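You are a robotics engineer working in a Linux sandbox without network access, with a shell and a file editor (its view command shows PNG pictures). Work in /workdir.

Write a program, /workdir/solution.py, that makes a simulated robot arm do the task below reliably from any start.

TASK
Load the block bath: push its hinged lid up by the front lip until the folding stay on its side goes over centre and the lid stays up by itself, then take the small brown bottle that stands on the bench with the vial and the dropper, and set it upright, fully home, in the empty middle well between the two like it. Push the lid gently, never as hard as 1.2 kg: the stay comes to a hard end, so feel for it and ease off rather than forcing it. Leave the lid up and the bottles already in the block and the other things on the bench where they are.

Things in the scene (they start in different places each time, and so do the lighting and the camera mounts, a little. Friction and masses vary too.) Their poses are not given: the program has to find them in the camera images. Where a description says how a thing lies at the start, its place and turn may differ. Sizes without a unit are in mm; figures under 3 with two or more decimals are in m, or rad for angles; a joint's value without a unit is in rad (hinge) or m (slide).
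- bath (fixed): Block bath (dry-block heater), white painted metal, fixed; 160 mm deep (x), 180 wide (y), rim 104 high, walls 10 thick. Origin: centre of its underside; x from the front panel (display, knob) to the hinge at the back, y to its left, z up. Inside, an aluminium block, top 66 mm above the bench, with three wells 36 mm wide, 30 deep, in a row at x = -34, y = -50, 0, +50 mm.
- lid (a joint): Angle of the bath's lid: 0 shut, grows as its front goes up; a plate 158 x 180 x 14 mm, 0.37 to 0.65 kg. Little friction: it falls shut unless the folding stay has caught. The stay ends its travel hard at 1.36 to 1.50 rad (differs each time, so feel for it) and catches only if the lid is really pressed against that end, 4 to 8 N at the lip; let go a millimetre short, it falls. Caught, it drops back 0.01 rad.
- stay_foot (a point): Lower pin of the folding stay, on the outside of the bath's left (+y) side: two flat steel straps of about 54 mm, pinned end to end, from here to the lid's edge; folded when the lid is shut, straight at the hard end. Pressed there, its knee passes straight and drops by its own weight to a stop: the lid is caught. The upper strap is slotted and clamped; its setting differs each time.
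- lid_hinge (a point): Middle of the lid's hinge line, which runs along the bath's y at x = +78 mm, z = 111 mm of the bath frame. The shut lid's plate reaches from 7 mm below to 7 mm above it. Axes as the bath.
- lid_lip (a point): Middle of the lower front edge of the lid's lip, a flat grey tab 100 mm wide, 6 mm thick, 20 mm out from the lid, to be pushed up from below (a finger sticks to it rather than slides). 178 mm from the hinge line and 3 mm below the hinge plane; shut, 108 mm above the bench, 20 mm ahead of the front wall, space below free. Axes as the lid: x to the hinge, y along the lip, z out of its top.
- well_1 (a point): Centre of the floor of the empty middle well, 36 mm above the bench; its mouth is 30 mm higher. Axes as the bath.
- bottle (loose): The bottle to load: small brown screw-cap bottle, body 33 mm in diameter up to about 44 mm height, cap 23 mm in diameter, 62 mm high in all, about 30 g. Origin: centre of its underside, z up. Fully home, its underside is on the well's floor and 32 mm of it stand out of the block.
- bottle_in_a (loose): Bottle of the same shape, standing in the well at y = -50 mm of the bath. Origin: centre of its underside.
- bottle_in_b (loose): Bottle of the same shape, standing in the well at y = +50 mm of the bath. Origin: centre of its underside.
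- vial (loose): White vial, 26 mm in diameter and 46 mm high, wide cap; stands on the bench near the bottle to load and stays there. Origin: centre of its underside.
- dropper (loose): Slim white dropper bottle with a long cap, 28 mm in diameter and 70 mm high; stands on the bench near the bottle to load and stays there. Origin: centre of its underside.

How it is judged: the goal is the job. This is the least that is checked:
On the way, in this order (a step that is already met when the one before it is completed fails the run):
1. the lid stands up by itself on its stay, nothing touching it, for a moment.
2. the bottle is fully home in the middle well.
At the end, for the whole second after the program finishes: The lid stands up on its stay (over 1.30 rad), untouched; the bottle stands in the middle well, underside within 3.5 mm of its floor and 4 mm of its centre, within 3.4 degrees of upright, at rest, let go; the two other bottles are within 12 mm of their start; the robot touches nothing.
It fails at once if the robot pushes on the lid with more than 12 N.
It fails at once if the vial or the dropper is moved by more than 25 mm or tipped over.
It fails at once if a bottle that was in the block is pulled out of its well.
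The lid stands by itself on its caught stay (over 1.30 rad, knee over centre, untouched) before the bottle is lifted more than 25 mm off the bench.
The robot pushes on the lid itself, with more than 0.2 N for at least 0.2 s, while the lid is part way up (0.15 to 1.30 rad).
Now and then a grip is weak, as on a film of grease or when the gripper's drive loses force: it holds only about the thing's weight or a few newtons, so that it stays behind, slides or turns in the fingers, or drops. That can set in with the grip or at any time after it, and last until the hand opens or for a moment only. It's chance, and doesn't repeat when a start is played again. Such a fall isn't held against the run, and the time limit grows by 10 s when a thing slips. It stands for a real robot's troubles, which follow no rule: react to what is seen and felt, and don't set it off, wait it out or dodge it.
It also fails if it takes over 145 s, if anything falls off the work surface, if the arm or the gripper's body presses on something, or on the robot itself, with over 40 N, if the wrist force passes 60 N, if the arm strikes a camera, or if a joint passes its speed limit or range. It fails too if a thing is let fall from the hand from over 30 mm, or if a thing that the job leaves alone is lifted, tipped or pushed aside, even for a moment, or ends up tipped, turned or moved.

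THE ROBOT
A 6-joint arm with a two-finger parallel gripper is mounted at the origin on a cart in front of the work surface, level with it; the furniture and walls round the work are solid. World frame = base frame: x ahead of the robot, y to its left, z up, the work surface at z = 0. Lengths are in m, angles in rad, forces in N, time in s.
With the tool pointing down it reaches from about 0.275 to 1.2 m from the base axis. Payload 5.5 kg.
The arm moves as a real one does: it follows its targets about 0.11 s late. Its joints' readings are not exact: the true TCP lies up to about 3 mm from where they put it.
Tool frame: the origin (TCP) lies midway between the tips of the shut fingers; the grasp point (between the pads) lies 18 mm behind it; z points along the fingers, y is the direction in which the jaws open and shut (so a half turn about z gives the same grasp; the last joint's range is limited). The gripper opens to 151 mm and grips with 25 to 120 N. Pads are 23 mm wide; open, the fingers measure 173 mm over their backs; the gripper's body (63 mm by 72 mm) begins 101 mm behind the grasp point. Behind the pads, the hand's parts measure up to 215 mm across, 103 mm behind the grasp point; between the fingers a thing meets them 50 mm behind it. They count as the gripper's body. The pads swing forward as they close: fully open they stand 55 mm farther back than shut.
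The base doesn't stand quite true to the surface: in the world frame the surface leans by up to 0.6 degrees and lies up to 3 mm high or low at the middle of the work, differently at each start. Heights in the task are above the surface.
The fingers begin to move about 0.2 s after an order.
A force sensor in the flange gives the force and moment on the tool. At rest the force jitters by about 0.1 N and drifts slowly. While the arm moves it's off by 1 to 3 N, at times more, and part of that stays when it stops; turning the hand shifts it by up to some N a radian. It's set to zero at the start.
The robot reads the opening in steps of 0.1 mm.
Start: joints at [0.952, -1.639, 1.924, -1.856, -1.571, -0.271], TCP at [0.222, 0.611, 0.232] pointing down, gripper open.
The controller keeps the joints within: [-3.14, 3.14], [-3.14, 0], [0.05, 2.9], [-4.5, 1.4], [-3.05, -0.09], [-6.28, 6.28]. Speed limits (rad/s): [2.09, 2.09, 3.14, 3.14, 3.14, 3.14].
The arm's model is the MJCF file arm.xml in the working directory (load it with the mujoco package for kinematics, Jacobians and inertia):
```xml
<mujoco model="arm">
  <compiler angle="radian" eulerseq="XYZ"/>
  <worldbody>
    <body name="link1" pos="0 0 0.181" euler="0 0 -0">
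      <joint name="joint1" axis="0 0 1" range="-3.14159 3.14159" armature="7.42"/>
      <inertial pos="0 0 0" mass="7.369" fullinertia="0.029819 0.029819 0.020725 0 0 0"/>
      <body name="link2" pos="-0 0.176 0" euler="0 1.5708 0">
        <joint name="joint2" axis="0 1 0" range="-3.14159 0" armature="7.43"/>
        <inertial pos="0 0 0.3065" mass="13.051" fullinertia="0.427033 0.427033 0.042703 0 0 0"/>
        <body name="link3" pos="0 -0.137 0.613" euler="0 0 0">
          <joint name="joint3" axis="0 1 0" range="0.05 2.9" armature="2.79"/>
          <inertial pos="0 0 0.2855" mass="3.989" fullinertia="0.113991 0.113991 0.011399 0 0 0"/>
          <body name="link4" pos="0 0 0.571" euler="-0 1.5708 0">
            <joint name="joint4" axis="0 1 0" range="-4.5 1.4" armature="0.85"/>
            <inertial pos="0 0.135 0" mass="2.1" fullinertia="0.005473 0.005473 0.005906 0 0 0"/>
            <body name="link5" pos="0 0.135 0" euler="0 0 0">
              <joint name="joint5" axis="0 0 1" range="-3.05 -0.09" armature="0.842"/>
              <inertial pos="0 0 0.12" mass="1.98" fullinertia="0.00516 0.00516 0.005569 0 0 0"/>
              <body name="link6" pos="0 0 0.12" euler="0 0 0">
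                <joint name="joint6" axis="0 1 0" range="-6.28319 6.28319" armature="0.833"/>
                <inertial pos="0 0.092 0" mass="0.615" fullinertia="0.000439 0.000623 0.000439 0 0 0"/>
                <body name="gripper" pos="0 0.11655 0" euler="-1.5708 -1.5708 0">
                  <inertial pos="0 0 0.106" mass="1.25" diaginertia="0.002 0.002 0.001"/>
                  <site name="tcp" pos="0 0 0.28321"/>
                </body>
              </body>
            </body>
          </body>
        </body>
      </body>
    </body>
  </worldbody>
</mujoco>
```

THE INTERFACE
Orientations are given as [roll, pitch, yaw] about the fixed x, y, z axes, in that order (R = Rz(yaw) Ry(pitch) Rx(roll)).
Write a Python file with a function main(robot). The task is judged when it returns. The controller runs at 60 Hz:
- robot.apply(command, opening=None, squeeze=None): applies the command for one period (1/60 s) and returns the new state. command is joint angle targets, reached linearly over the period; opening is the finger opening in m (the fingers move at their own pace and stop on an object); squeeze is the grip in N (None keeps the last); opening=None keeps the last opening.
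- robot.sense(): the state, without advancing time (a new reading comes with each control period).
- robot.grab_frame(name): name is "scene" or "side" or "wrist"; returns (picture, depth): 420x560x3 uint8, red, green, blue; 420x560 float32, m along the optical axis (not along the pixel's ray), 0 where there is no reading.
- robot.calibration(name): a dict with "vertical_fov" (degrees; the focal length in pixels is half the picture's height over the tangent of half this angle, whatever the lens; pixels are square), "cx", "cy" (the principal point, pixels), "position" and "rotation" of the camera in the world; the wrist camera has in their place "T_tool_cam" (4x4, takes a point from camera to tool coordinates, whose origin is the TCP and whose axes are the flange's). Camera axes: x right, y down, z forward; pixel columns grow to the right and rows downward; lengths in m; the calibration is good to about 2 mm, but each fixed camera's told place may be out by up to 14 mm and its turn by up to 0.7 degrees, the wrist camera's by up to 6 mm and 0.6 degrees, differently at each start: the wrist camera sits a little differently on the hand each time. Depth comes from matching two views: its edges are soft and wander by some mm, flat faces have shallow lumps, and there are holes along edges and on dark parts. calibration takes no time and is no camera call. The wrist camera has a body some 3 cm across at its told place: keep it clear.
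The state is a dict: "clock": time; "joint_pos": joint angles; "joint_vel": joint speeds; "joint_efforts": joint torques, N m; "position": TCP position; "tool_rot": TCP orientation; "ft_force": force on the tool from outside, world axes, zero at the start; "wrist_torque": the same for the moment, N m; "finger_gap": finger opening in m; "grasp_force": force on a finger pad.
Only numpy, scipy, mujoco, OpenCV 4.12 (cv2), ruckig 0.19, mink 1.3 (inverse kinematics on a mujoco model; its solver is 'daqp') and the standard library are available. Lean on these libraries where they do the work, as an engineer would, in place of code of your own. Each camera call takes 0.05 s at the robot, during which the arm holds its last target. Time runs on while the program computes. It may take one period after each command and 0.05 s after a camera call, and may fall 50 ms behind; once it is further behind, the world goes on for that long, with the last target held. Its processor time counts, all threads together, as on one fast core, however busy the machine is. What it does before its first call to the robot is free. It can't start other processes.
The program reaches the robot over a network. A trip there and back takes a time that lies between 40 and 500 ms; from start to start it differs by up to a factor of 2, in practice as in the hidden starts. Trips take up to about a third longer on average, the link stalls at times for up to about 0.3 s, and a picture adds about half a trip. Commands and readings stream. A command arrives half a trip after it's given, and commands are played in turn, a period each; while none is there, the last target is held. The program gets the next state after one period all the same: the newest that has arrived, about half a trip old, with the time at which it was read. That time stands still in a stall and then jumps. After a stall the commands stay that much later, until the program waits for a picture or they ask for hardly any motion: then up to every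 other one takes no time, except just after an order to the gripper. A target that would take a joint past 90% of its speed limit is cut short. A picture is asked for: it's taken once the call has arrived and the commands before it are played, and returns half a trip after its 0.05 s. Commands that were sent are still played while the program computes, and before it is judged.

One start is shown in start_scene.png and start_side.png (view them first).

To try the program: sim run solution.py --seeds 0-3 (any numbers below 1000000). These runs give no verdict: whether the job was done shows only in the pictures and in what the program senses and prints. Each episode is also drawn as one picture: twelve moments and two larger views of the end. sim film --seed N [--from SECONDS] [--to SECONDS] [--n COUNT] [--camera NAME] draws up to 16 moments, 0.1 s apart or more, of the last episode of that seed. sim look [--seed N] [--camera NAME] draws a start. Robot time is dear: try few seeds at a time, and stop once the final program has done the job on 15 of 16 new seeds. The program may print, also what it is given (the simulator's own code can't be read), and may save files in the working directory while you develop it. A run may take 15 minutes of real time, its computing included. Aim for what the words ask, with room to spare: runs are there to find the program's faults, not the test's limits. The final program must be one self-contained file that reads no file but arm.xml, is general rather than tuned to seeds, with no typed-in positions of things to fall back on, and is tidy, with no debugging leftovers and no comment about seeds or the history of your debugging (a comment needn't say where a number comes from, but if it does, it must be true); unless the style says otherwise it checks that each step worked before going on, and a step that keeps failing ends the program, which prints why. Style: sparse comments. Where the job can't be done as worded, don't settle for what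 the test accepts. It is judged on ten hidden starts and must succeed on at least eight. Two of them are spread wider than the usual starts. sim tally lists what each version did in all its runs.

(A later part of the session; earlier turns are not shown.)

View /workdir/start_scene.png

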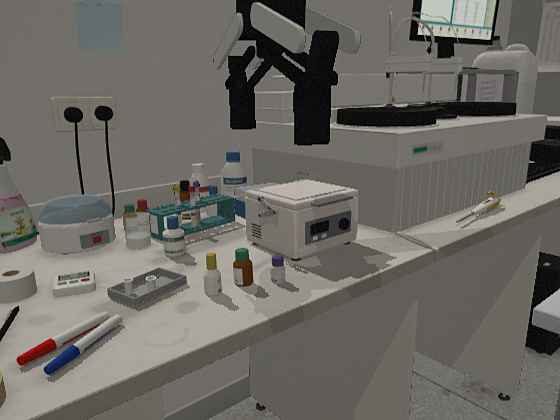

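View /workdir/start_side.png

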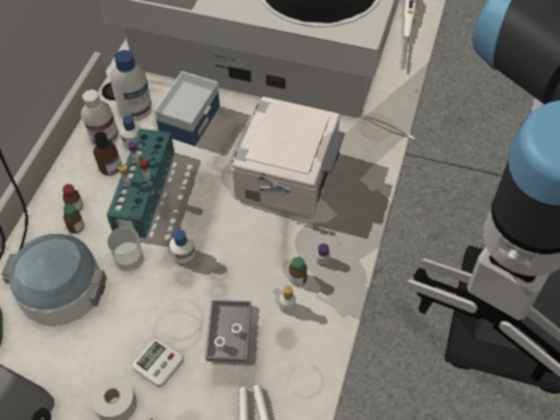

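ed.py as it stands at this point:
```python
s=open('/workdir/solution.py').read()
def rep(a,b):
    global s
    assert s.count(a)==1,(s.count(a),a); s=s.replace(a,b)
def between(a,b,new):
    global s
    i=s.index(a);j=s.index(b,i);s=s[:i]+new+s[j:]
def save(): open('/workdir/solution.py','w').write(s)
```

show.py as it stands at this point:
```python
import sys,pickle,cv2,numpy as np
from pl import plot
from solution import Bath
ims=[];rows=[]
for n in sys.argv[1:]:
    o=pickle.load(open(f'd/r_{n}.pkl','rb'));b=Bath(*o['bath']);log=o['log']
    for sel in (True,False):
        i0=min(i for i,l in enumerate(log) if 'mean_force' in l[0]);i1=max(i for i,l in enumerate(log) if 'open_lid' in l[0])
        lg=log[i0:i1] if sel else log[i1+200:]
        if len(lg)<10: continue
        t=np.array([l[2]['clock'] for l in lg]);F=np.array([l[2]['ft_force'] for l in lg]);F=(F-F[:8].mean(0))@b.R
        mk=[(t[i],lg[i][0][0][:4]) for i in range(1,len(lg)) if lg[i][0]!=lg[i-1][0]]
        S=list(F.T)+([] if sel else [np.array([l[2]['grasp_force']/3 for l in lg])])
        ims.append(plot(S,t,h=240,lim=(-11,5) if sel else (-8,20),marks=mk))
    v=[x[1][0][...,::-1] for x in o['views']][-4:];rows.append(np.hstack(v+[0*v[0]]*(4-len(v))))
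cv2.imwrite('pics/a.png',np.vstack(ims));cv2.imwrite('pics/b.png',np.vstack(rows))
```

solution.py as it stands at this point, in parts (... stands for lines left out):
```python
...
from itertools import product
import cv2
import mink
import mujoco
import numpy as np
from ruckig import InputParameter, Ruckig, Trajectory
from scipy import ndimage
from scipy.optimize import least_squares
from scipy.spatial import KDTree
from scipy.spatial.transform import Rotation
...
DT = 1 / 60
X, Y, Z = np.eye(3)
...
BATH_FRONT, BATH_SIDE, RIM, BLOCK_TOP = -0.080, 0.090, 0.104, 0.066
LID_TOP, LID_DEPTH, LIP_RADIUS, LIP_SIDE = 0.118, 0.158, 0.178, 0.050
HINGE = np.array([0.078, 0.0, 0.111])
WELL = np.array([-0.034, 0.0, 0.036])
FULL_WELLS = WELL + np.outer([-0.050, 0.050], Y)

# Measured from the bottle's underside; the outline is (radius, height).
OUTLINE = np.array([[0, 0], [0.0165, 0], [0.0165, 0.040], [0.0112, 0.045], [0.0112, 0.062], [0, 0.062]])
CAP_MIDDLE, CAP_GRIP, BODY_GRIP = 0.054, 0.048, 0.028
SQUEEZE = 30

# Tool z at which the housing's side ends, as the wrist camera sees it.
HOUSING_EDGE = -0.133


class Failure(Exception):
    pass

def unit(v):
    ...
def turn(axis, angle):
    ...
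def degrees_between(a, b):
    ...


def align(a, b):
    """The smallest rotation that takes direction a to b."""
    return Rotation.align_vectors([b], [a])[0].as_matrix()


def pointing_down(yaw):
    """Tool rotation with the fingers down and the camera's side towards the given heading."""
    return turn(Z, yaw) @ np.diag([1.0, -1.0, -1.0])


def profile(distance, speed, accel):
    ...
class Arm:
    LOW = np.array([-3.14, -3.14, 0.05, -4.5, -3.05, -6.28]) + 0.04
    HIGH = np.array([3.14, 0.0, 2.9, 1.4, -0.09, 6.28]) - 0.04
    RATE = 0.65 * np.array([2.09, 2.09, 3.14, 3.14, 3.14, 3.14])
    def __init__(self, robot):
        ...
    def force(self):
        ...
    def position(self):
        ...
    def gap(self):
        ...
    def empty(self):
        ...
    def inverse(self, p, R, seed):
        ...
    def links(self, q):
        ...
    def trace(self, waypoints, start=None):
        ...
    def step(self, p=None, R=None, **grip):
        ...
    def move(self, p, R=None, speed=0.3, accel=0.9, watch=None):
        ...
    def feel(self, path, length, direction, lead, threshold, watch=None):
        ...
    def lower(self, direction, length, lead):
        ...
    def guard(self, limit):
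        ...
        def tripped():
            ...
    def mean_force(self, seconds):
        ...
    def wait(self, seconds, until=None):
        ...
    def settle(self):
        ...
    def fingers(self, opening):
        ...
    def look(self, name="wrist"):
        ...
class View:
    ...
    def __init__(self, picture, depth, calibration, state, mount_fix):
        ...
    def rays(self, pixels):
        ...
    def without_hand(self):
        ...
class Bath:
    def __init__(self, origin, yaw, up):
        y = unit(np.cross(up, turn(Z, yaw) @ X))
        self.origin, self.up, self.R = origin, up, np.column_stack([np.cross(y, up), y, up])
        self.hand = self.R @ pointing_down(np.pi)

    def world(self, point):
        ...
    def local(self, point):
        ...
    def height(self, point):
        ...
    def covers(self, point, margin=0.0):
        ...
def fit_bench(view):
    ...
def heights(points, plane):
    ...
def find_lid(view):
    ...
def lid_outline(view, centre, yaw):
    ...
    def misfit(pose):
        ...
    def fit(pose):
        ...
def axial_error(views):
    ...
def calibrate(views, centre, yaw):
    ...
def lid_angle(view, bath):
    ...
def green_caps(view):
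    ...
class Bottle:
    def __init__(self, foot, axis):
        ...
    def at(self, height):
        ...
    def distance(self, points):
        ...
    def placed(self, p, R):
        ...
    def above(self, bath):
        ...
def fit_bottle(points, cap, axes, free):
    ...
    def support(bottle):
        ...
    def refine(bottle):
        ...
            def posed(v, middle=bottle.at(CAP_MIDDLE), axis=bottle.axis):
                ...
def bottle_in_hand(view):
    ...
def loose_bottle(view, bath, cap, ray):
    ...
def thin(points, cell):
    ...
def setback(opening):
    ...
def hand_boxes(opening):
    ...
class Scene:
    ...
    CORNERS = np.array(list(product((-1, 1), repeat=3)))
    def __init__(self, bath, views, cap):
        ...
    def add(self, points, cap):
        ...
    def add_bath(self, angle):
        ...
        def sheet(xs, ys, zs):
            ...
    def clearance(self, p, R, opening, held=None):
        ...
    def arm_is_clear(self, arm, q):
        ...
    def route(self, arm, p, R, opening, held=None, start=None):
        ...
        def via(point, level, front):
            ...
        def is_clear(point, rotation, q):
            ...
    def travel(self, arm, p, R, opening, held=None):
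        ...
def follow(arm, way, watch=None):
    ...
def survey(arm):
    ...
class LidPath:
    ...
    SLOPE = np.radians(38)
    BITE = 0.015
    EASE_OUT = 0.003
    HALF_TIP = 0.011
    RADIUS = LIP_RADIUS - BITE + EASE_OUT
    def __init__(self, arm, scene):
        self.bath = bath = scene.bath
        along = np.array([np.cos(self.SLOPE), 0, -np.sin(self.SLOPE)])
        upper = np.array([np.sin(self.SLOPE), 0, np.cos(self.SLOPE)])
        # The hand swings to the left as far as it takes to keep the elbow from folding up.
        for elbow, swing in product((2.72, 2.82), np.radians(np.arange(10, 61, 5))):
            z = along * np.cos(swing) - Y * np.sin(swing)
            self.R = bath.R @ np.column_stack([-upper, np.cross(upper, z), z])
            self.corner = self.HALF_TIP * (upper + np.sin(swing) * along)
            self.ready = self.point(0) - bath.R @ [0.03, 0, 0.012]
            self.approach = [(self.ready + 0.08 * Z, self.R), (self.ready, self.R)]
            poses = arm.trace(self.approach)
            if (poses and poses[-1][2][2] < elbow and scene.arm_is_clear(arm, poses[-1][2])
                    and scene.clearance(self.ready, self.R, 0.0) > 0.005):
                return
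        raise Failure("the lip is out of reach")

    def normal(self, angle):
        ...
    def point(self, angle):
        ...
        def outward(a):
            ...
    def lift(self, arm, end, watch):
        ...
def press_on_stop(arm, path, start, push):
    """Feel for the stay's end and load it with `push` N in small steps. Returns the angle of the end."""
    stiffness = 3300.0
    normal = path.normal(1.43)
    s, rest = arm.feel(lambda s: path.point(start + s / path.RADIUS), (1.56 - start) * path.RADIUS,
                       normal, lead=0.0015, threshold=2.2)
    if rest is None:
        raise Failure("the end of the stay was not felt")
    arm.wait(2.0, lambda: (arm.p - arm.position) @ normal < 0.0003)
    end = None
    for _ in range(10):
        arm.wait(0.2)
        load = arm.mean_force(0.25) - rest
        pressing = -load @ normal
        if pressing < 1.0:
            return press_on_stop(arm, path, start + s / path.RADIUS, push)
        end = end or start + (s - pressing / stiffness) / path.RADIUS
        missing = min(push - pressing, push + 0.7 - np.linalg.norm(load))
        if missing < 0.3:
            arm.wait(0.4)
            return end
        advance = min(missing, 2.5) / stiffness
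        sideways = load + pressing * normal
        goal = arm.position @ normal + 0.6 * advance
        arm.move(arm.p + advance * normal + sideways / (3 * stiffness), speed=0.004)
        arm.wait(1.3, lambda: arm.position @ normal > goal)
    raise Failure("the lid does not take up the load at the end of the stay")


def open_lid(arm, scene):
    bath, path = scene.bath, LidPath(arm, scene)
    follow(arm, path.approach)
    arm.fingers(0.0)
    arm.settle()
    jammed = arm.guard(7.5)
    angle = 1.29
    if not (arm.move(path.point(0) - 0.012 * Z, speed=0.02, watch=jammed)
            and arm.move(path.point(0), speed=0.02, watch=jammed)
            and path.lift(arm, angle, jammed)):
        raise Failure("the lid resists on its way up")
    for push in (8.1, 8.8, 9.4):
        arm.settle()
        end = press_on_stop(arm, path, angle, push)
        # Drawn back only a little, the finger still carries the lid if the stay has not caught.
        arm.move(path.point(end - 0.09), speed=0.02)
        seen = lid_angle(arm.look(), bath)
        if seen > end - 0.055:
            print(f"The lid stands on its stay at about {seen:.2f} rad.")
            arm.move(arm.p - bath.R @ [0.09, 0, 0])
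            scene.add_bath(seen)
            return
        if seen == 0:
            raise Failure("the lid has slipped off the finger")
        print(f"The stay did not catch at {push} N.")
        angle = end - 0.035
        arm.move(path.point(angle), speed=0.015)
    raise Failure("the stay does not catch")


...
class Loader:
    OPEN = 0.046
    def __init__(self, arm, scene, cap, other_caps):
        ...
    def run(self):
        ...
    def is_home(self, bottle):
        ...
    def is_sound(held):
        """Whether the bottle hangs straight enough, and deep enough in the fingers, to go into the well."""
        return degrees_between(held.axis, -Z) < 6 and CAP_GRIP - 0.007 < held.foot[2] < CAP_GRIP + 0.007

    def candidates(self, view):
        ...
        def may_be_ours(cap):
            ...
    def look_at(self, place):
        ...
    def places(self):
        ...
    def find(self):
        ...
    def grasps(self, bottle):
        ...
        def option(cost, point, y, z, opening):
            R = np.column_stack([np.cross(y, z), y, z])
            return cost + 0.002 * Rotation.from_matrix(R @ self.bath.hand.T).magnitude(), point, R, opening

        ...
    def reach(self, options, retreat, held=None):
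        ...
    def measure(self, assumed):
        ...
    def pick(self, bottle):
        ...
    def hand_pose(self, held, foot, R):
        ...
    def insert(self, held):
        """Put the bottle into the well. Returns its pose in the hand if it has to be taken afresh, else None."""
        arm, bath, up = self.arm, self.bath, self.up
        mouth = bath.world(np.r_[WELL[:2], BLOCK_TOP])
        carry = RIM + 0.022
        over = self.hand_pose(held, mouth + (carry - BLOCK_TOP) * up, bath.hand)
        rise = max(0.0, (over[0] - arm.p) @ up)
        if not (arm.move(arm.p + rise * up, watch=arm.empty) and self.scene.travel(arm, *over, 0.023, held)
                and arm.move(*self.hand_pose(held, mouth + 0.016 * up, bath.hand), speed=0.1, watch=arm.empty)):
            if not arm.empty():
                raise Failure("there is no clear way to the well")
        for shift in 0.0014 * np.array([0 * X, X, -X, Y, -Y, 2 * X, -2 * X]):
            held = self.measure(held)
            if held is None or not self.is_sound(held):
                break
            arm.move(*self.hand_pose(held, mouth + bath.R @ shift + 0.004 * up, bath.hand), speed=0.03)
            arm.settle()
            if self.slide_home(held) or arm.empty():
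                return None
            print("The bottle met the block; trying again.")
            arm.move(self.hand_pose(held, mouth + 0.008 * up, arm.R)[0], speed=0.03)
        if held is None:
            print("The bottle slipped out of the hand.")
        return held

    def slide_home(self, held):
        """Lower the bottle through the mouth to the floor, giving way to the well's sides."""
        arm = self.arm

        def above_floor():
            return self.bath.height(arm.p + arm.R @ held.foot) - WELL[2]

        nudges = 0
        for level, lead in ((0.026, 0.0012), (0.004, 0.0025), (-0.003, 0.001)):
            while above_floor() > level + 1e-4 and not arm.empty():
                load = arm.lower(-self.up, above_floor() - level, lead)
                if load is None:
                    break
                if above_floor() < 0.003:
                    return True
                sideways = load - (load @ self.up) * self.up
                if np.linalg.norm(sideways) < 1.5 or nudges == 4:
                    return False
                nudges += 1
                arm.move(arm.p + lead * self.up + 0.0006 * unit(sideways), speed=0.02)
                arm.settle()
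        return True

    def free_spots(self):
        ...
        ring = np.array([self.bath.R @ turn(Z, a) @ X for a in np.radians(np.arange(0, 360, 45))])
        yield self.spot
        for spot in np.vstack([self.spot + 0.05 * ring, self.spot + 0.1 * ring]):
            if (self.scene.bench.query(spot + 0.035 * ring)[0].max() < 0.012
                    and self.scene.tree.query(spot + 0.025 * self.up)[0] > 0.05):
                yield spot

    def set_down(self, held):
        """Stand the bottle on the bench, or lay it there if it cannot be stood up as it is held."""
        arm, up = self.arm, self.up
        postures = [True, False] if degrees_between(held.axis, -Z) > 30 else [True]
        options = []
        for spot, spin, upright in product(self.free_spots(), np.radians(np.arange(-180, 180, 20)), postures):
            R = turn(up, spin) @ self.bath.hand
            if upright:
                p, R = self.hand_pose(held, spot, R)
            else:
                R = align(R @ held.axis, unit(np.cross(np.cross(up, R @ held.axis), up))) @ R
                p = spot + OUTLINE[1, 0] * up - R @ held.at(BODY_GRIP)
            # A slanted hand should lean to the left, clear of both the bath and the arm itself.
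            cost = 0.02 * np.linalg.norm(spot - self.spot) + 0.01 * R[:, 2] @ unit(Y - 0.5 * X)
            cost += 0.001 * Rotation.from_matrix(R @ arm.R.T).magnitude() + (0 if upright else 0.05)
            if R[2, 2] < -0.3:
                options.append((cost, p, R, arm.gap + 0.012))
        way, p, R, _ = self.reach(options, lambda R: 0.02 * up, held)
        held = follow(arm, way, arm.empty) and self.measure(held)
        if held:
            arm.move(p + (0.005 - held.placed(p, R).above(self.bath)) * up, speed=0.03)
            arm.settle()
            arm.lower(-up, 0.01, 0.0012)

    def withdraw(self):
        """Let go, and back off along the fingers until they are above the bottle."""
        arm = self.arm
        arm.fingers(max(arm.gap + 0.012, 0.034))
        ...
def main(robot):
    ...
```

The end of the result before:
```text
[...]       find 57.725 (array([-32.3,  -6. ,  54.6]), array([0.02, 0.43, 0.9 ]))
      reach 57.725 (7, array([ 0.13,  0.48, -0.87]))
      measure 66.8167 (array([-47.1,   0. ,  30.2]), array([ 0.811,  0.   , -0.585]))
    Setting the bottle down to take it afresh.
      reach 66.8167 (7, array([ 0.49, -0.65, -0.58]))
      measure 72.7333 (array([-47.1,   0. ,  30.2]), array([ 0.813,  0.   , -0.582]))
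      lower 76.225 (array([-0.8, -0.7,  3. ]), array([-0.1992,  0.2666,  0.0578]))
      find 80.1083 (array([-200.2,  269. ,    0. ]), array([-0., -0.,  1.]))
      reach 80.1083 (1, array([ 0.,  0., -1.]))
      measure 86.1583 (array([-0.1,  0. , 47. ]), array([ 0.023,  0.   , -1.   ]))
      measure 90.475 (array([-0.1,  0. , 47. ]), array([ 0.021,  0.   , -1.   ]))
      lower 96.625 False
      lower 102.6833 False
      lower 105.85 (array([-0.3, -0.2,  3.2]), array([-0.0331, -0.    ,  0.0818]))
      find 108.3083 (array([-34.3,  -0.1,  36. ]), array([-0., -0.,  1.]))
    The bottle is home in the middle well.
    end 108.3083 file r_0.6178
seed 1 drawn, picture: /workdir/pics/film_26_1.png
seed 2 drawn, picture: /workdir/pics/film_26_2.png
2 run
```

```bash
cd /workdir; python - <<'E'
from ed import *
between("    def set_down","        way, p, R, _ =",'''    def set_down(self, held):
        """Stand the bottle on the bench, or lay it there if it cannot be stood up as it is held."""
        arm, up = self.arm, self.up
        # A slanted hand should lean to the left, clear of both the bath and the arm itself.
        left = unit(Y - 0.5 * X)
        options = []
        for spot, spin in product(self.free_spots(), np.radians(np.arange(-180, 180, 20))):
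            near = turn(up, spin) @ self.bath.hand
            p, R = self.hand_pose(held, spot, near)
            poses = [(0.01 * R[:, 2] @ left, p, R)]
            if degrees_between(held.axis, -Z) > 30:
                # Laid down, it has to leave room for the slanted grasp from its cap's end.
                across = unit(np.cross(up, near @ held.axis))
                axis, middle = np.cross(across, up), spot + OUTLINE[1, 0] * up
                z = turn(across, -np.radians(55)) @ -axis
                R = align(near @ held.axis, axis) @ near
                if axis @ left > 0.5 and self.scene.clearance(middle, frame(across, z), self.OPEN) > 0.008:
                    poses.append((0.05 - 0.01 * axis @ left, middle - R @ held.at(BODY_GRIP), R))
            for cost, p, R in poses:
                cost += 0.02 * np.linalg.norm(spot - self.spot) + 0.001 * angle_apart(R, arm.R)
                if R[2, 2] < -0.3:
                    options.append((cost, p, R, arm.gap + 0.012))
''')
rep('''def pointing_down''','''def angle_apart(a, b):
    return Rotation.from_matrix(a @ b.T).magnitude()


def frame(y, z):
    return np.column_stack([np.cross(y, z), y, z])


def pointing_down''')
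rep('''            R = np.column_stack([np.cross(y, z), y, z])
            return cost + 0.002 * Rotation.from_matrix(R @ self.bath.hand.T).magnitude(), point, R, opening
''','''            R = frame(y, z)
            return cost + 0.002 * angle_apart(R, self.bath.hand), point, R, opening
''')
rep("np.column_stack([np.cross(y, up), y, up])","frame(y, up)")
rep("bath.R @ np.column_stack([-upper, np.cross(upper, z), z])","bath.R @ frame(np.cross(upper, z), z)")
between("    end = None\n","def open_lid",'''    least = 1.0
    for _ in range(10):
        arm.wait(0.2)
        load = arm.mean_force(0.25) - rest
        pressing = -load @ normal
        if pressing < least:
            # The load does not grow as it would on the stop, so that was the sensor's drift.
            return press_on_stop(arm, path, start + s / path.RADIUS, push)
        missing = min(push - pressing, push + 0.7 - np.linalg.norm(load))
        if missing < 0.3:
            arm.wait(0.4)
            return start + (s - pressing / stiffness) / path.RADIUS
        least = pressing + 0.3 if pressing < 3 else 1.0
        advance = min(missing, 2.5) / stiffness
        sideways = load + pressing * normal
        goal = arm.position @ normal + 0.6 * advance
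        arm.move(arm.p + advance * normal + sideways / (3 * stiffness), speed=0.004)
        arm.wait(1.3, lambda: arm.position @ normal > goal)
        s += advance
    raise Failure("the lid does not take up the load at the end of the stay")


''')
rep("if held is None or not self.is_sound(held):","if held is None or degrees_between(held.axis, -Z) > MAX_LEAN:")
rep("degrees_between(held.axis, -Z) < 6 and CAP_GRIP - 0.007 < held.foot[2] < CAP_GRIP + 0.007","degrees_between(held.axis, -Z) < MAX_LEAN and abs(held.foot[2] - CAP_GRIP) < 0.007")
rep("deep enough in the fingers, to go into the well.","deep enough in the fingers, to be carried to the well.")
rep("SQUEEZE = 30\n","SQUEEZE = 30\nMAX_LEAN = 6  # degrees of the bottle's lean that the hand makes up for\n")
rep("((0.026, 0.0012), (0.004, 0.0025), (-0.003, 0.001))","((0.027, 0.0012), (0.002, 0.0025), (-0.003, 0.0007))")
rep("mouth + bath.R @ shift + 0.004 * up","mouth + bath.R @ shift + 0.003 * up")
save()
E
python t14.py 0.6343 | cut -c1-150
mk(){ cat solution.py harness.py drop.py > $1; echo "WHEN=lambda x,y,z,b: $2" >> $1; }
mk pc.py "z>.17 and np.hypot(x+.034,y)<.075"; sim run pc.py --seeds 1
cat solution.py harness.py | sed 's/for push in (8.1, 8.8, 9.4)/for push in (1.5, 8.8, 9.4)/; s/lead=0.0015, threshold=2.2/lead=0.0015 if push>2 else .0007, threshold=2.2 if push>2 else 1.3/; s/least = 1.0$/least = 0.5/; s/np.array(\[0 \* X, X, -X/np.array([3.5 * Y, 0*X, -X/' > pd.py; sim run pd.py --seeds 8
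```

```text
[-0.207 -0.036  0.017] 229 d=1.000 pick op 0.046 slant 55 way 1 0.5s | OK set way 7 z [ 0.234 -0.787 -0.571] 0.6s
[-0.133  0.14   0.017] 218 d=0.017 pick op 0.034 slant 55 way 1 0.5s | OK set way 7 z [ 0.234 -0.787 -0.571] 0.5s
[-0.119 -0.049  0.017] 336 d=0.002 pick op 0.046 slant 120 way 1 1.0s | OK set way 1 z [ 0.023  0.495 -0.868] 0.2s
[-0.112  0.14   0.017] 63 d=0.029 pick op 0.034 slant 45 way 1 0.6s | OK set way 7 z [ 0.42  -0.569 -0.707] 0.5s
[-0.182 -0.04   0.017] 108 d=1.000 pick op 0.046 slant 55 way 1 0.6s | OK set way 7 z [ 0.683 -0.451 -0.575] 0.6s
[-0.189  0.299  0.017] 221 d=1.000 pick op 0.046 slant 55 way 1 0.1s | OK set way 7 z [ 0.234 -0.787 -0.571] 0.5s
[-0.188 -0.003  0.017] 248 d=1.000 pick op 0.046 slant 55 way 1 0.6s | OK set way 7 z [ 0.234 -0.787 -0.571] 0.6s
[-0.166  0.059  0.017] 260 d=1.000 pick op 0.046 slant 55 way 1 0.7s | OK set way 7 z [ 0.234 -0.787 -0.571] 0.6s
[-0.159  0.063  0.017] 129 d=1.000 pick op 0.046 slant 55 way 1 0.5s | OK set way 7 z [ 0.234 -0.787 -0.571] 0.6s
[-0.196  0.087  0.017] 214 d=1.000 pick op 0.046 slant 55 way 1 0.5s | OK set way 7 z [ 0.234 -0.787 -0.571] 0.6s
[-0.117  0.225  0.017] 30 d=0.004 pick op 0.046 slant 65 way 1 0.4s | OK set way 7 z [ 0.756 -0.498 -0.424] 0.5s
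[-0.11  -0.03   0.017] 86 d=0.004 pick op 0.074 slant 90 way 1 0.8s | OK set way 1 z [-0.005 -0.004 -1.   ] 0.2s
[-0.213 -0.032  0.017] 287 d=1.000 pick op 0.046 slant 90 way 1 0.6s | OK set way 1 z [-0.005 -0.004 -1.   ] 0.2s
[-0.218 -0.018  0.017] 146 d=1.000 pick op 0.046 slant 55 way 1 0.5s | OK set way 7 z [ 0.234 -0.787 -0.571] 0.7s
[-0.202  0.185  0.017] 209 d=0.005 pick op 0.046 slant 55 way 1 0.3s | OK set way 1 z [ 0.234 -0.787 -0.571] 0.5s
[-0.149  0.275  0.017] 38 d=0.014 pick op 0.046 slant 65 way 1 0.2s | OK set way 7 z [ 0.756 -0.498 -0.424] 0.5s
[-0.097  0.125  0.017] 158 d=0.009 pick op 0.046 slant 65 way 1 0.5s | OK set way 7 z [ 0.26  -0.869 -0.42 ] 0.6s
[-0.151  0.298  0.017] 153 d=0.019 pick op 0.046 slant 55 way 1 0.2s | OK set way 7 z [ 0.234 -0.787 -0.571] 0.6s
[-0.176  0.215  0.017] 341 d=0.011 pick op 0.046 slant 120 way 1 0.4s | the hand finds no room at the bottle 2.9s
[-0.165  0.225  0.017] 179 d=0.013 pick op 0.034 slant 55 way 1 0.3s | OK set way 7 z [ 0.234 -0.787 -0.571] 0.6s
[-0.173  0.031  0.017] 296 d=1.000 pick op 0.046 slant 90 way 1 0.8s | OK set way 1 z [-0.005 -0.004 -1.   ] 0.2s
[-0.179  0.276  0.017] 194 d=1.000 pick op 0.046 slant 55 way 1 0.2s | OK set way 7 z [ 0.234 -0.787 -0.571] 0.6s
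[-0.135 -0.044  0.017] 10 d=0.009 pick op 0.046 slant 90 way 1 1.0s | OK set way 1 z [-0.005 -0.004 -1.   ] 0.2s
[-0.168  0.275  0.017] 273 d=1.000 pick op 0.046 slant 55 way 1 0.3s | OK set way 7 z [ 0.234 -0.787 -0.571] 0.6s
[ 0.034 -0.052  0.083] 24 d=0.000  | the hand finds no room at the bottle 1.0s
[0.009 0.006 0.083] 104 d=0.000 pick op 0.046 slant 65 way 1 1.0s | OK set way 7 z [ 0.756 -0.498 -0.424] 0.7s
[ 0.006 -0.025  0.083] 291 d=0.000 pick op 0.04 slant 120 way 1 1.2s | the hand finds no room at the bottle 5.6s
[0.032 0.015 0.083] 149 d=0.000 pick op 0.046 slant 65 way 1 1.0s | OK set way 7 z [ 0.26  -0.869 -0.42 ] 0.7s
[-0.013  0.006  0.083] 345 d=0.000 pick op 0.034 slant 105 way 1 1.0s | OK set way 7 z [-0.08   0.244 -0.967] 0.3s
[ 0.035 -0.043  0.083] 214 d=0.000  | the hand finds no room at the bottle 1.0s
[-0.012 -0.008  0.083] 21 d=0.000 pick op 0.046 slant 105 way 1 1.0s | OK set way 7 z [-0.08   0.244 -0.967] 0.3s
[ 0.001 -0.019  0.083] 317 d=0.000 pick op 0.034 slant 120 way 1 1.0s | OK set way 7 z [-0.304  0.397 -0.866] 1.0s
[0.031 0.02  0.083] 317 d=0.000 pick op 0.04 slant 120 way 1 1.1s | OK set way 7 z [ 0.023  0.495 -0.868] 0.3s
[ 0.021 -0.04   0.083] 241 d=0.000  | the hand finds no room at the bottle 1.1s
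[-0.031  0.003  0.083] 208 d=0.000  | the hand finds no room at the bottle 1.0s
[ 0.009 -0.022  0.083] 352 d=0.000 pick op 0.046 slant 105 way 1 1.2s | OK set way 7 z [-0.08   0.244 -0.967] 0.4s
seed 1: ran (69.9 s, 3.77 s of it while the program computed)
  peaks (forces smoothed over 0.04 s; joint_speed as a share of its limit): {'wrist_N': 8.47, 'joint_speed': 0.65}
  printed:
    bath [ 0.6339  0.2258 -0.0024] 0.119
    The lid stands on its stay at about 1.46 rad.
      find 47.6833 (array([-137.8,  114.6,   -0. ]), array([-0.,  0.,  1.]))
      reach 47.6833 (1, array([-0.01, -0.  , -1.  ]))
      measure 54.925 (array([ 0.2,  0. , 47.2]), array([ 0.028,  0.   , -1.   ]))
      DROP at [-0.083  0.055  0.173] 57.3333
      measure 58.4667 None
    The bottle slipped out of the hand.
      find 66.525 (array([ 56.2, -74.9,  82.7]), array([-0.36,  0.93, -0.01]))
    Stopped: the hand finds no room at the bottle.
    end 66.525 file r_0.6339
seed 1 drawn, picture: /workdir/pics/film_27_1.png
1 run
seed 8: ran (79.9 s, 1.55 s of it while the program computed)
  peaks (forces smoothed over 0.04 s; joint_speed as a share of its limit): {'wrist_N': 9.46, 'joint_speed': 0.65}
  printed:
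    bath [ 0.6228  0.2284 -0.0022] 0.047
    The lid stands on its stay at about 1.41 rad.
      find 44.1583 (array([-127.6,  202.4,   -0. ]), array([ 0., -0.,  1.]))
      reach 44.1583 (1, array([-0., -0., -1.]))
      measure 50.5833 (array([ 1.4,  0. , 46.8]), array([-0.004,  0.   , -1.   ]))
      measure 54.7667 (array([ 1.5,  0. , 46.8]), array([-0.006,  0.   , -1.   ]))
      lower 59.0333 (array([-0.3, -0.3,  2.9]), array([-0.0328,  0.0049,  0.1119]))
    The bottle met the block; trying again.
      measure 60.125 (array([ 1.8,  0. , 46.9]), array([-0.015,  0.   , -1.   ]))
      lower 65.55 False
      lower 72.8 False
      lower 75.0167 (array([-0.3, -0.4,  3.2]), array([-0.0328,  0.    ,  0.0827]))
      find 77.65 (array([-32.4,   0.3,  36. ]), array([ 0., -0.,  1.]))
    The bottle is home in the middle well.
    end 77.65 file r_0.6228
seed 8 drawn, picture: /workdir/pics/film_28_8.png
1 run
```

```bash
cd /workdir; grep -n "push in\|push>2" pd.py; python show.py 0.6228
```

View /workdir/pics/a.png

```text
713:                       normal, lead=0.0015 if push>2 else .0007, threshold=2.2 if push>2 else 1.3)
750:    for push in (1.5, 8.8, 9.4):
```

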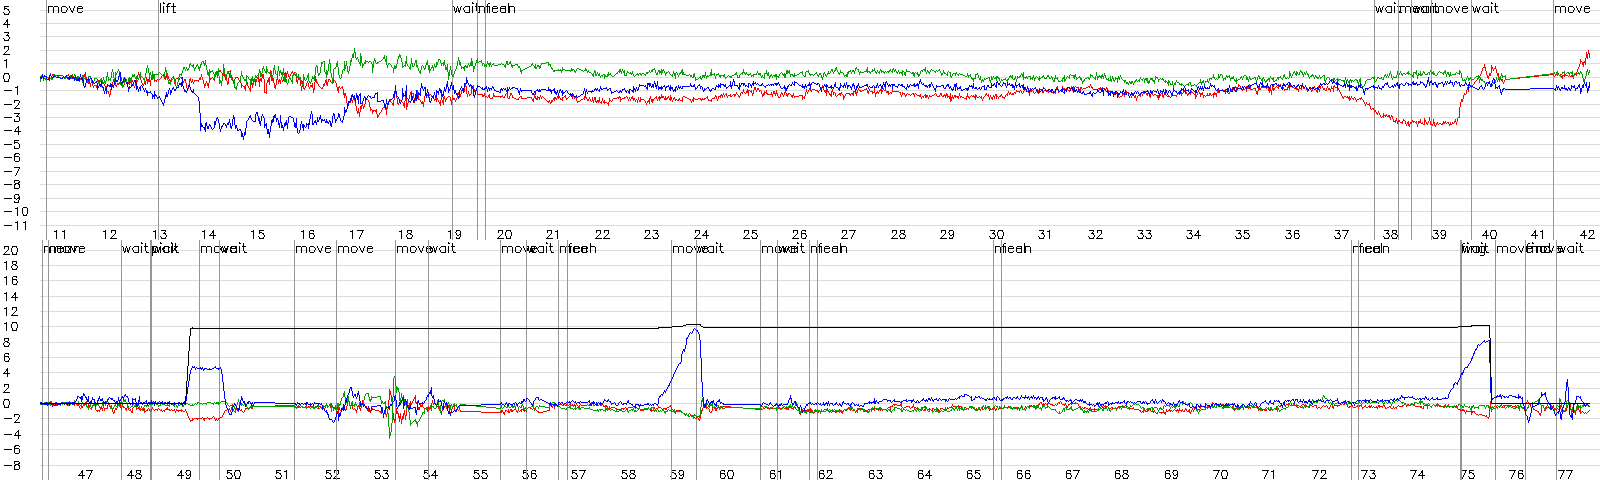

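```bash
cd /workdir; sed -i 's/for push in (8.1, 8.8, 9.4)/for push in (6.0, 8.2, 9.2)/' solution.py
cat solution.py harness.py > pd.py; cat >> pd.py <<'E'
_p=press_on_stop
def press_on_stop(arm,path,start,push):
    if push>7: return _p(arm,path,start,push)
    arm.move(path.point(1.34),speed=.005);return 1.34
E
sim run pd.py --seeds 9; sed -n 560,1060p solution.py
```

```text
seed 9: ran (77.84 s, 1.71 s of it while the program computed)
  peaks (forces smoothed over 0.04 s; joint_speed as a share of its limit): {'wrist_N': 9.03, 'joint_speed': 0.65}
  printed:
    bath [ 0.6551  0.1827 -0.0015] 0.046
    The stay did not catch at 6.0 N.
    The lid stands on its stay at about 1.48 rad.
      find 47.9083 (array([-202.8,  194.1,   -0. ]), array([-0., -0.,  1.]))
      reach 47.9083 (1, array([-0.  , -0.01, -1.  ]))
      measure 54.0833 (array([ 2.5,  0. , 47.5]), array([-0.016,  0.   , -1.   ]))
      measure 58.3417 (array([ 2.5,  0. , 47.5]), array([-0.014,  0.   , -1.   ]))
      lower 63.5083 False
      lower 70.4333 False
      lower 73.1583 (array([-0.1, -0.2,  2.7]), array([-0.0322, -0.    ,  0.0825]))
      find 75.675 (array([-32. ,  -0.1,  36. ]), array([-0., -0.,  1.]))
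    The bottle is home in the middle well.
    end 75.675 file r_0.6551
seed 9 drawn, picture: /workdir/pics/film_29_9.png
1 run
            return np.array(list(product(*ranges)))

        front, side, wall = BATH_FRONT, BATH_SIDE, (0.02, RIM)
        parts = [sheet((x, x), (-side, side), wall) for x in (front, front + 0.01, -front - 0.01)]
        parts += [sheet((front, -front), (y, y), wall) for y in (-side, 0.01 - side, side - 0.01, side)]
        parts.append(sheet((front - 0.014,) * 2, (-0.07, 0.07), (0.03, 0.07)))
        parts.append(sheet((-0.005, 0.08), (side + 0.012,) * 2, (0.07, 0.18)))
        parts.append(HINGE + sheet((-LIP_RADIUS, 0), (-side, side), (-0.01, -0.01)) @ turn(Y, angle).T)
        ring = np.array([turn(Z, a) @ X for a in np.radians(np.arange(0, 360, 20))])
        parts += [well + r * ring + h * Z for well in FULL_WELLS for r, h in (*OUTLINE[2:], (0.0112, CAP_MIDDLE))]
        block = sheet((front, -front), (-side, side), (BLOCK_TOP, BLOCK_TOP))
        parts.append(block[np.linalg.norm((block - WELL)[:, :2], axis=1) > 0.025])
        self.tree = KDTree(np.vstack([self.tree.data, self.bath.world(np.vstack(parts))]))

    def clearance(self, p, R, opening, held=None):
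        """Room round the hand and what it holds, bar a stray point."""
        near = self.tree.data[self.tree.query_ball_point(p - 0.16 * R[:, 2], 0.27)]
        local, boxes = (near - p) @ R, hand_boxes(opening)
        room = np.linalg.norm(np.maximum(np.abs(local - boxes[:, :1]) - boxes[:, 1:], 0), axis=-1).min(0)
        corners = (boxes[1:, :1] + boxes[1:, 1:] * self.CORNERS).reshape(-1, 3)
        over_bench = self.bath.height(p + corners @ R.T).min()
        if held is not None:
            close = np.linalg.norm(local, axis=1) < 0.1
            room[close] = np.minimum(room[close], held.distance(local[close]))
            over_bench = min(over_bench, held.placed(p, R).above(self.bath))
        return min(np.partition(np.r_[room, 1, 1], 1)[1], over_bench)

    def arm_is_clear(self, arm, q):
        upper, lower = arm.links(q)
        folded = np.linalg.norm(upper[:, None] - lower[-3:], axis=-1).min() < 0.145
        return not folded and lower[:, 2].min() > 0.08 and self.tree.query(lower, 3)[0][:, -1].min() > 0.075

    def route(self, arm, p, R, opening, held=None, start=None):
        """Waypoints to a pose and the state at their end: straight, round the bath's front or higher up."""
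        start = start or (arm.p, arm.R, arm.q)
        p0, R0, _ = start

        def via(point, level, front):
            x, y, z = self.bath.local(point)
            return self.bath.world(np.array([min(x, front), y, max(z, level)]))

        ways = [[(p, R)]]
        for level, front in product((0.19, 0.26, 0.37), (1.0, -0.06, -0.13)):
            for back in (0.0, 0.07):
                a, b = p0 - back * R0[:, 2], p - back * R[:, 2]
                ways.append([(a, R0), (via(a, level, 1.0), R0), (via(a, level, front), R0),
                             (via(b, level, front), R), (via(b, level, 1.0), R), (b, R), (p, R)])
        ends = [(a, 0.8 * self.clearance(a, b, opening, held)) for a, b in ((p0, R0), (p, R))]

        def is_clear(point, rotation, q):
            # Near an end that is itself tight, the way may be as tight.
            need = min(0.018, *(room + 0.07 * np.linalg.norm(point - end) for end, room in ends))
            return self.clearance(point, rotation, opening, held) >= need and self.arm_is_clear(arm, q)

        for way in ways:
            poses = arm.trace(way, start)
            if poses and all(is_clear(*pose) for pose in poses[1:]):
                return way, poses[-1]
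        return None, None

    def travel(self, arm, p, R, opening, held=None):
        """Returns False if there is no way, or if the held bottle is lost on it."""
        way, _ = self.route(arm, p, R, opening, held)
        return way is not None and follow(arm, way, arm.empty if held else None)


def follow(arm, way, watch=None):
    return all(arm.move(p, R, watch=watch) for p, R in way)


# ---------------------------------------------------------------- survey

def survey(arm):
    """Finds the bath, calibrates the wrist camera, and tells the bottle's cap from other green things."""
    lid, caps = None, []
    for name in ("side", "scene", "side"):
        view = arm.look(name)
        lid = lid or find_lid(view)
        if not caps:
            plane = fit_bench(view)
            caps = [cap for cap, _ in green_caps(view) if abs(heights(cap, plane) - CAP_MIDDLE) < 0.02]
        if lid and caps:
            break
    else:
        raise Failure("the fixed cameras do not show the bath and the bottle")
    centre, yaw = lid
    # Bottles like it stand at the back of the bench; the one to load is the nearest.
    cap, *others = sorted(caps, key=lambda c: np.linalg.norm(c[:2]))
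    views = []
    for heading in (yaw, yaw + np.pi - 0.002):
        R = pointing_down(heading)
        arm.move(np.r_[centre, 0.25] - 0.01 * R[:, 0], R, speed=0.4, accel=1.2)
        views.append(arm.look())
    arm.step(opening=0.0, squeeze=60)
    bath, arm.mount_fix = calibrate(views, centre, yaw)
    views = [View(*view.raw, arm.mount_fix) for view in views]
    closer = [c for view in views for c, _ in green_caps(view) if np.linalg.norm(c - cap) < 0.05]
    cap = np.mean(closer, axis=0) if closer else cap
    return Scene(bath, views, cap), cap, others


# ---------------------------------------------------------------- lid

class LidPath:
    """Fingertip path that rolls on the lip, with the hand at a fixed slant so that the force reading holds."""
    SLOPE = np.radians(38)
    BITE = 0.015
    EASE_OUT = 0.003
    HALF_TIP = 0.011
    RADIUS = LIP_RADIUS - BITE + EASE_OUT

    def __init__(self, arm, scene):
        self.bath = bath = scene.bath
        along = np.array([np.cos(self.SLOPE), 0, -np.sin(self.SLOPE)])
        upper = np.array([np.sin(self.SLOPE), 0, np.cos(self.SLOPE)])
        # The hand swings to the left as far as it takes to keep the elbow from folding up.
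        for elbow, swing in product((2.72, 2.82), np.radians(np.arange(10, 61, 5))):
            z = along * np.cos(swing) - Y * np.sin(swing)
            self.R = bath.R @ frame(np.cross(upper, z), z)
            self.corner = self.HALF_TIP * (upper + np.sin(swing) * along)
            self.ready = self.point(0) - bath.R @ [0.03, 0, 0.012]
            self.approach = [(self.ready + 0.08 * Z, self.R), (self.ready, self.R)]
            poses = arm.trace(self.approach)
            if (poses and poses[-1][2][2] < elbow and scene.arm_is_clear(arm, poses[-1][2])
                    and scene.clearance(self.ready, self.R, 0.0) > 0.005):
                return
        raise Failure("the lip is out of reach")

    def normal(self, angle):
        return self.bath.R @ [np.sin(angle), 0, np.cos(angle)]

    def point(self, angle):
        """Until the lid is as steep as the hand, the lip's edge rides on the finger; then the tip bears on the lip."""
        def outward(a):
            return np.array([-np.cos(a), 0, np.sin(a)])

        bite = self.BITE - self.EASE_OUT * min(angle / self.SLOPE, 1.0)
        tip = HINGE + LIP_RADIUS * outward(angle) - bite * outward(max(angle, self.SLOPE)) - self.corner
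        return self.bath.world(tip) - 0.003 * self.normal(angle)

    def lift(self, arm, end, watch):
        for s in profile(end, 0.25, 0.4):
            arm.step(self.point(s * end))
            if watch():
                return False
        return True


def press_on_stop(arm, path, start, push):
    """Feel for the stay's end and load it with `push` N in small steps. Returns the angle of the end."""
    stiffness = 3300.0
    normal = path.normal(1.43)
    s, rest = arm.feel(lambda s: path.point(start + s / path.RADIUS), (1.56 - start) * path.RADIUS,
                       normal, lead=0.0015, threshold=2.2)
    if rest is None:
        raise Failure("the end of the stay was not felt")
    arm.wait(2.0, lambda: (arm.p - arm.position) @ normal < 0.0003)
    least = 1.0
    for _ in range(10):
        arm.wait(0.2)
        load = arm.mean_force(0.25) - rest
        pressing = -load @ normal
        if pressing < least:
            # The load does not grow as it would on the stop, so that was the sensor's drift.
            return press_on_stop(arm, path, start + s / path.RADIUS, push)
        missing = min(push - pressing, push + 0.7 - np.linalg.norm(load))
        if missing < 0.3:
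            arm.wait(0.4)
            return start + (s - pressing / stiffness) / path.RADIUS
        least = pressing + 0.3 if pressing < 3 else 1.0
        advance = min(missing, 2.5) / stiffness
        sideways = load + pressing * normal
        goal = arm.position @ normal + 0.6 * advance
        arm.move(arm.p + advance * normal + sideways / (3 * stiffness), speed=0.004)
        arm.wait(1.3, lambda: arm.position @ normal > goal)
        s += advance
    raise Failure("the lid does not take up the load at the end of the stay")


def open_lid(arm, scene):
    bath, path = scene.bath, LidPath(arm, scene)
    follow(arm, path.approach)
    arm.fingers(0.0)
    arm.settle()
    jammed = arm.guard(7.5)
    angle = 1.29
    if not (arm.move(path.point(0) - 0.012 * Z, speed=0.02, watch=jammed)
            and arm.move(path.point(0), speed=0.02, watch=jammed)
            and path.lift(arm, angle, jammed)):
        raise Failure("the lid resists on its way up")
    for push in (6.0, 8.2, 9.2):
        arm.settle()
        end = press_on_stop(arm, path, angle, push)
        # Drawn back only a little, the finger still carries the lid if the stay has not caught.
        arm.move(path.point(end - 0.09), speed=0.02)
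        seen = lid_angle(arm.look(), bath)
        if seen > end - 0.055:
            print(f"The lid stands on its stay at about {seen:.2f} rad.")
            arm.move(arm.p - bath.R @ [0.09, 0, 0])
            scene.add_bath(seen)
            return
        if seen == 0:
            raise Failure("the lid has slipped off the finger")
        print(f"The stay did not catch at {push} N.")
        angle = end - 0.035
        arm.move(path.point(angle), speed=0.015)
    raise Failure("the stay does not catch")


# ---------------------------------------------------------------- bottle

class Loader:
    OPEN = 0.046

    def __init__(self, arm, scene, cap, other_caps):
        self.arm, self.scene, self.bath = arm, scene, scene.bath
        self.up = scene.bath.up
        self.expected = cap
        self.other_caps = other_caps
        self.middle = (cap + scene.bath.origin) / 2
        self.spot = None

    def run(self):
        for attempt in range(7):
            bottle = self.find()
            if self.is_home(bottle):
                print("The bottle is home in the middle well.")
                return
            if attempt == 6:
                break
            held = self.pick(bottle)
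            if held and self.is_sound(held):
                held = self.insert(held)
            if held:
                print("Setting the bottle down to take it afresh.")
                self.set_down(held)
            self.expected = self.arm.p
            self.withdraw()
        raise Failure("the bottle keeps getting away")

    def is_home(self, bottle):
        offset = self.bath.local(bottle.foot) - WELL
        return np.linalg.norm(offset[:2]) < 0.004 and abs(offset[2]) < 0.003

    @staticmethod
    def is_sound(held):
        """Whether the bottle hangs straight enough, and deep enough in the fingers, to be carried to the well."""
        return degrees_between(held.axis, -Z) < MAX_LEAN and abs(held.foot[2] - CAP_GRIP) < 0.007

    def candidates(self, view):
        """Caps in the work area that do not belong to another bottle, the likeliest first."""
        def may_be_ours(cap):
            in_block = np.linalg.norm(self.bath.local(cap) - CAP_MIDDLE * Z - FULL_WELLS, axis=1).min() < 0.016
            return (not in_block and all(np.linalg.norm(cap - other) > 0.05 for other in self.other_caps)
                    and 0 < self.bath.height(cap) < 0.16 and np.linalg.norm((cap - self.middle)[:2]) < 0.32)

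        caps = [c for c in green_caps(view) if may_be_ours(c[0])]
        return sorted(caps, key=lambda c: np.linalg.norm((c[0] - self.expected)[:2]))

    def look_at(self, place):
        """Look from over a place; returns the view and the bottle, if it is in sight."""
        arm, bath = self.arm, self.bath
        x, y, _ = bath.local(place)
        stations = [(x, y, 0.18), (min(x, -0.04), y, 0.2), (x, y, 0.33)]
        for p in bath.world(np.array(stations)):
            if self.scene.clearance(p, bath.hand, self.OPEN) > 0.015 and self.scene.travel(arm, p, bath.hand, self.OPEN):
                view = arm.look()
                bottles = (loose_bottle(view, bath, *cap) for cap in self.candidates(view))
                return view, next(filter(None, bottles), None)
        return None, None

    def places(self):
        yield self.expected
        for name in ("side", "scene"):
            yield from (cap for cap, _ in self.candidates(self.arm.look(name)))
        yield self.bath.origin
        yield from (self.middle + 0.12 * step for step in (-X, Y, X, Y - X))

    def find(self):
        self.arm.step(opening=self.OPEN)
        for place in self.places():
            view, bottle = self.look_at(place)
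            for _ in range(8):
                if bottle is None or (bottle.axis is self.up and np.linalg.norm((bottle.foot - view.tcp)[:2]) < 0.05):
                    break
                # Look again from close by, until it has stopped rolling.
                before = self.expected = bottle.at(BODY_GRIP)
                view, bottle = self.look_at(before)
                if bottle and np.linalg.norm(bottle.at(BODY_GRIP) - before) < 0.002:
                    break
            if bottle:
                if self.spot is None:
                    self.spot = bottle.foot
                    self.scene.add(view.without_hand(), bottle.foot)
                return bottle
        raise Failure("the bottle is nowhere to be seen")

    def grasps(self, bottle):
        """(cost, position, rotation, opening) options: along the axis if it stands, aslant or end to end if not."""
        def option(cost, point, y, z, opening):
            R = frame(y, z)
            return cost + 0.002 * angle_apart(R, self.bath.hand), point, R, opening

        lean = degrees_between(bottle.axis, self.up)
        if lean < 40:
            for spin, opening in product(np.radians(np.arange(-120, 121, 15)), (self.OPEN, 0.036)):
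                y = align(self.up, bottle.axis) @ turn(self.up, spin) @ self.bath.hand[:, 1]
                yield option(0.4 * (self.OPEN - opening), bottle.at(CAP_GRIP), y, -bottle.axis, opening)
        if lean < 15:
            return
        across = unit(np.cross(self.up, bottle.axis))
        holds = ((BODY_GRIP, self.OPEN, 0.0), (BODY_GRIP, 0.04, 0.004), (0.059, 0.034, 0.004))
        slants = {45: 0.002, 55: 0.0, 65: 0.002, 90: 0.02, 105: 0.02, 120: 0.02}
        for (height, opening, cost), slant, side, roll in product(holds, slants, (1, -1), (0, -0.25, 0.25)):
            y = turn(bottle.axis, roll) @ across
            z = turn(y, -np.radians(slant)) @ -bottle.axis
            camera_under = slant < 75 and np.cross(side * y, z) @ bottle.axis < 0
            if abs(lean - slant) < 50 and not (camera_under and slant > 60):
                cost += slants[slant] + 0.004 * camera_under + 0.04 * abs(roll)
                yield option(cost, bottle.at(height) + (0.006 - 0.012 * abs(roll)) * z, side * y, z, opening)
        if lean > 75:
            for roll, side in product((0, -0.3, 0.3, -0.6, 0.6), (1, -1)):
                z = turn(bottle.axis, roll) @ np.cross(across, bottle.axis)
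                yield option(0.025, bottle.at(0.031) + (0.005 + setback(0.062)) * z, side * bottle.axis, z, 0.074)

    def reach(self, options, retreat, held=None):
        """The best of the options that has room and is in reach, with the way to its stand-off."""
        ranked = []
        for cost, p, R, opening in options:
            room = min(self.scene.clearance(p + s * retreat(R), R, opening) for s in (0, 0.5, 1))
            if room > 0.003:
                ranked.append((cost - min(room, 0.014), p, R, opening))
        for _, p, R, opening in sorted(ranked, key=lambda option: option[0])[:40]:
            poses = self.arm.trace([(p, R)])
            if poses and not self.scene.arm_is_clear(self.arm, poses[-1][2]):
                continue
            way, end = self.scene.route(self.arm, p + retreat(R), R, opening, held)
            if way and self.arm.trace([(p, R)], end):
                return way, p, R, opening
        raise Failure("the hand finds no room at the bottle")

    def measure(self, assumed):
        """The bottle's pose in the hand, or None if the hand is empty."""
        if self.arm.empty():
            return None
        view = self.arm.look()
        if self.arm.empty():
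            return None
        end_to_end = abs(assumed.axis[1]) > 0.7
        return assumed if end_to_end else bottle_in_hand(view) or assumed

    def pick(self, bottle):
        """Grip the bottle and raise it a little. Returns its pose in the hand, or None if it stayed behind."""
        arm = self.arm
        way, p, R, opening = self.reach(self.grasps(bottle), lambda R: -0.04 * R[:, 2])
        arm.step(opening=opening)
        follow(arm, way)
        arm.fingers(opening)
        arm.settle()
        bumped = arm.guard(6.0)
        arm.move(p, speed=0.03, watch=bumped)
        arm.settle()
        if bumped() or np.linalg.norm(arm.p - p) > 0.002:
            print("The fingers met something on the way to the bottle.")
            arm.move(way[-1][0], speed=0.1)
            return None
        arm.step(opening=0.0, squeeze=SQUEEZE)
        arm.wait(2.5, lambda: arm.state["grasp_force"] > 0.8 * SQUEEZE)
        arm.wait(0.15)
        if arm.empty() or arm.state["grasp_force"] < 0.4 * SQUEEZE:
            print("The grip did not take.")
            return None
        arm.move(p + 0.015 * self.up, speed=0.05)
        held = self.measure(Bottle((bottle.foot - p) @ R, bottle.axis @ R))
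        if held is None:
            print("The bottle stayed behind.")
        return held

    def hand_pose(self, held, foot, R):
        """Tool pose, near the rotation R, that has the held bottle upright with its underside at `foot`."""
        R = align(R @ held.axis, self.up) @ R
        return foot - R @ held.foot, R

    def insert(self, held):
        """Put the bottle into the well. Returns its pose in the hand if it has to be taken afresh, else None."""
        arm, bath, up = self.arm, self.bath, self.up
        mouth = bath.world(np.r_[WELL[:2], BLOCK_TOP])
        carry = RIM + 0.022
        over = self.hand_pose(held, mouth + (carry - BLOCK_TOP) * up, bath.hand)
        rise = max(0.0, (over[0] - arm.p) @ up)
        if not (arm.move(arm.p + rise * up, watch=arm.empty) and self.scene.travel(arm, *over, 0.023, held)
                and arm.move(*self.hand_pose(held, mouth + 0.016 * up, bath.hand), speed=0.1, watch=arm.empty)):
            if not arm.empty():
                raise Failure("there is no clear way to the well")
        for shift in 0.0014 * np.array([0 * X, X, -X, Y, -Y, 2 * X, -2 * X]):
            held = self.measure(held)
            if held is None or degrees_between(held.axis, -Z) > MAX_LEAN:
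                break
            arm.move(*self.hand_pose(held, mouth + bath.R @ shift + 0.003 * up, bath.hand), speed=0.03)
            arm.settle()
            if self.slide_home(held) or arm.empty():
                return None
            print("The bottle met the block; trying again.")
            arm.move(self.hand_pose(held, mouth + 0.008 * up, arm.R)[0], speed=0.03)
        if held is None:
            print("The bottle slipped out of the hand.")
        return held

    def slide_home(self, held):
        """Lower the bottle through the mouth to the floor, giving way to the well's sides."""
        arm = self.arm

        def above_floor():
            return self.bath.height(arm.p + arm.R @ held.foot) - WELL[2]

        nudges = 0
        for level, lead in ((0.027, 0.0012), (0.002, 0.0025), (-0.003, 0.0007)):
            while above_floor() > level + 1e-4 and not arm.empty():
                load = arm.lower(-self.up, above_floor() - level, lead)
                if load is None:
                    break
                if above_floor() < 0.003:
                    return True
                sideways = load - (load @ self.up) * self.up
                if np.linalg.norm(sideways) < 1.5 or nudges == 4:
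                    return False
                nudges += 1
                arm.move(arm.p + lead * self.up + 0.0006 * unit(sideways), speed=0.02)
                arm.settle()
        return True

    def free_spots(self):
        """Places on the bench, at or near where the bottle stood, with bare bench round them."""
        ring = np.array([self.bath.R @ turn(Z, a) @ X for a in np.radians(np.arange(0, 360, 45))])
        yield self.spot
        for spot in np.vstack([self.spot + 0.05 * ring, self.spot + 0.1 * ring]):
            if (self.scene.bench.query(spot + 0.035 * ring)[0].max() < 0.012
                    and self.scene.tree.query(spot + 0.025 * self.up)[0] > 0.05):
                yield spot

    def set_down(self, held):
        """Stand the bottle on the bench, or lay it there if it cannot be stood up as it is held."""
        arm, up = self.arm, self.up
        # A slanted hand should lean to the left, clear of both the bath and the arm itself.
        left = unit(Y - 0.5 * X)
        options = []
        for spot, spin in product(self.free_spots(), np.radians(np.arange(-180, 180, 20))):
            near = turn(up, spin) @ self.bath.hand
            p, R = self.hand_pose(held, spot, near)
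            poses = [(0.01 * R[:, 2] @ left, p, R)]
            if degrees_between(held.axis, -Z) > 30:
                # Laid down, it has to leave room for the slanted grasp from its cap's end.
                across = unit(np.cross(up, near @ held.axis))
                axis, middle = np.cross(across, up), spot + OUTLINE[1, 0] * up
                z = turn(across, -np.radians(55)) @ -axis
                R = align(near @ held.axis, axis) @ near
                if axis @ left > 0.5 and self.scene.clearance(middle, frame(across, z), self.OPEN) > 0.008:
                    poses.append((0.05 - 0.01 * axis @ left, middle - R @ held.at(BODY_GRIP), R))
            for cost, p, R in poses:
                cost += 0.02 * np.linalg.norm(spot - self.spot) + 0.001 * angle_apart(R, arm.R)
                if R[2, 2] < -0.3:
                    options.append((cost, p, R, arm.gap + 0.012))
        way, p, R, _ = self.reach(options, lambda R: 0.02 * up, held)
        held = follow(arm, way, arm.empty) and self.measure(held)
        if held:
            arm.move(p + (0.005 - held.placed(p, R).above(self.bath)) * up, speed=0.03)
            arm.settle()
            arm.lower(-up, 0.01, 0.0012)

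    def withdraw(self):
        """Let go, and back off along the fingers until they are above the bottle."""
        arm = self.arm
        arm.fingers(max(arm.gap + 0.012, 0.034))
        arm.move(arm.p - 0.045 * arm.R[:, 2], speed=0.15)
        rise = 0.09 - self.bath.height(arm.p)
        if rise > 0:
            arm.move(arm.p + rise * self.up)


def main(robot):
    arm = Arm(robot)
    try:
        scene, cap, other_caps = survey(arm)
        open_lid(arm, scene)
        Loader(arm, scene, cap, other_caps).run()
    except Failure as reason:
        print(f"Stopped: {reason}.")
```

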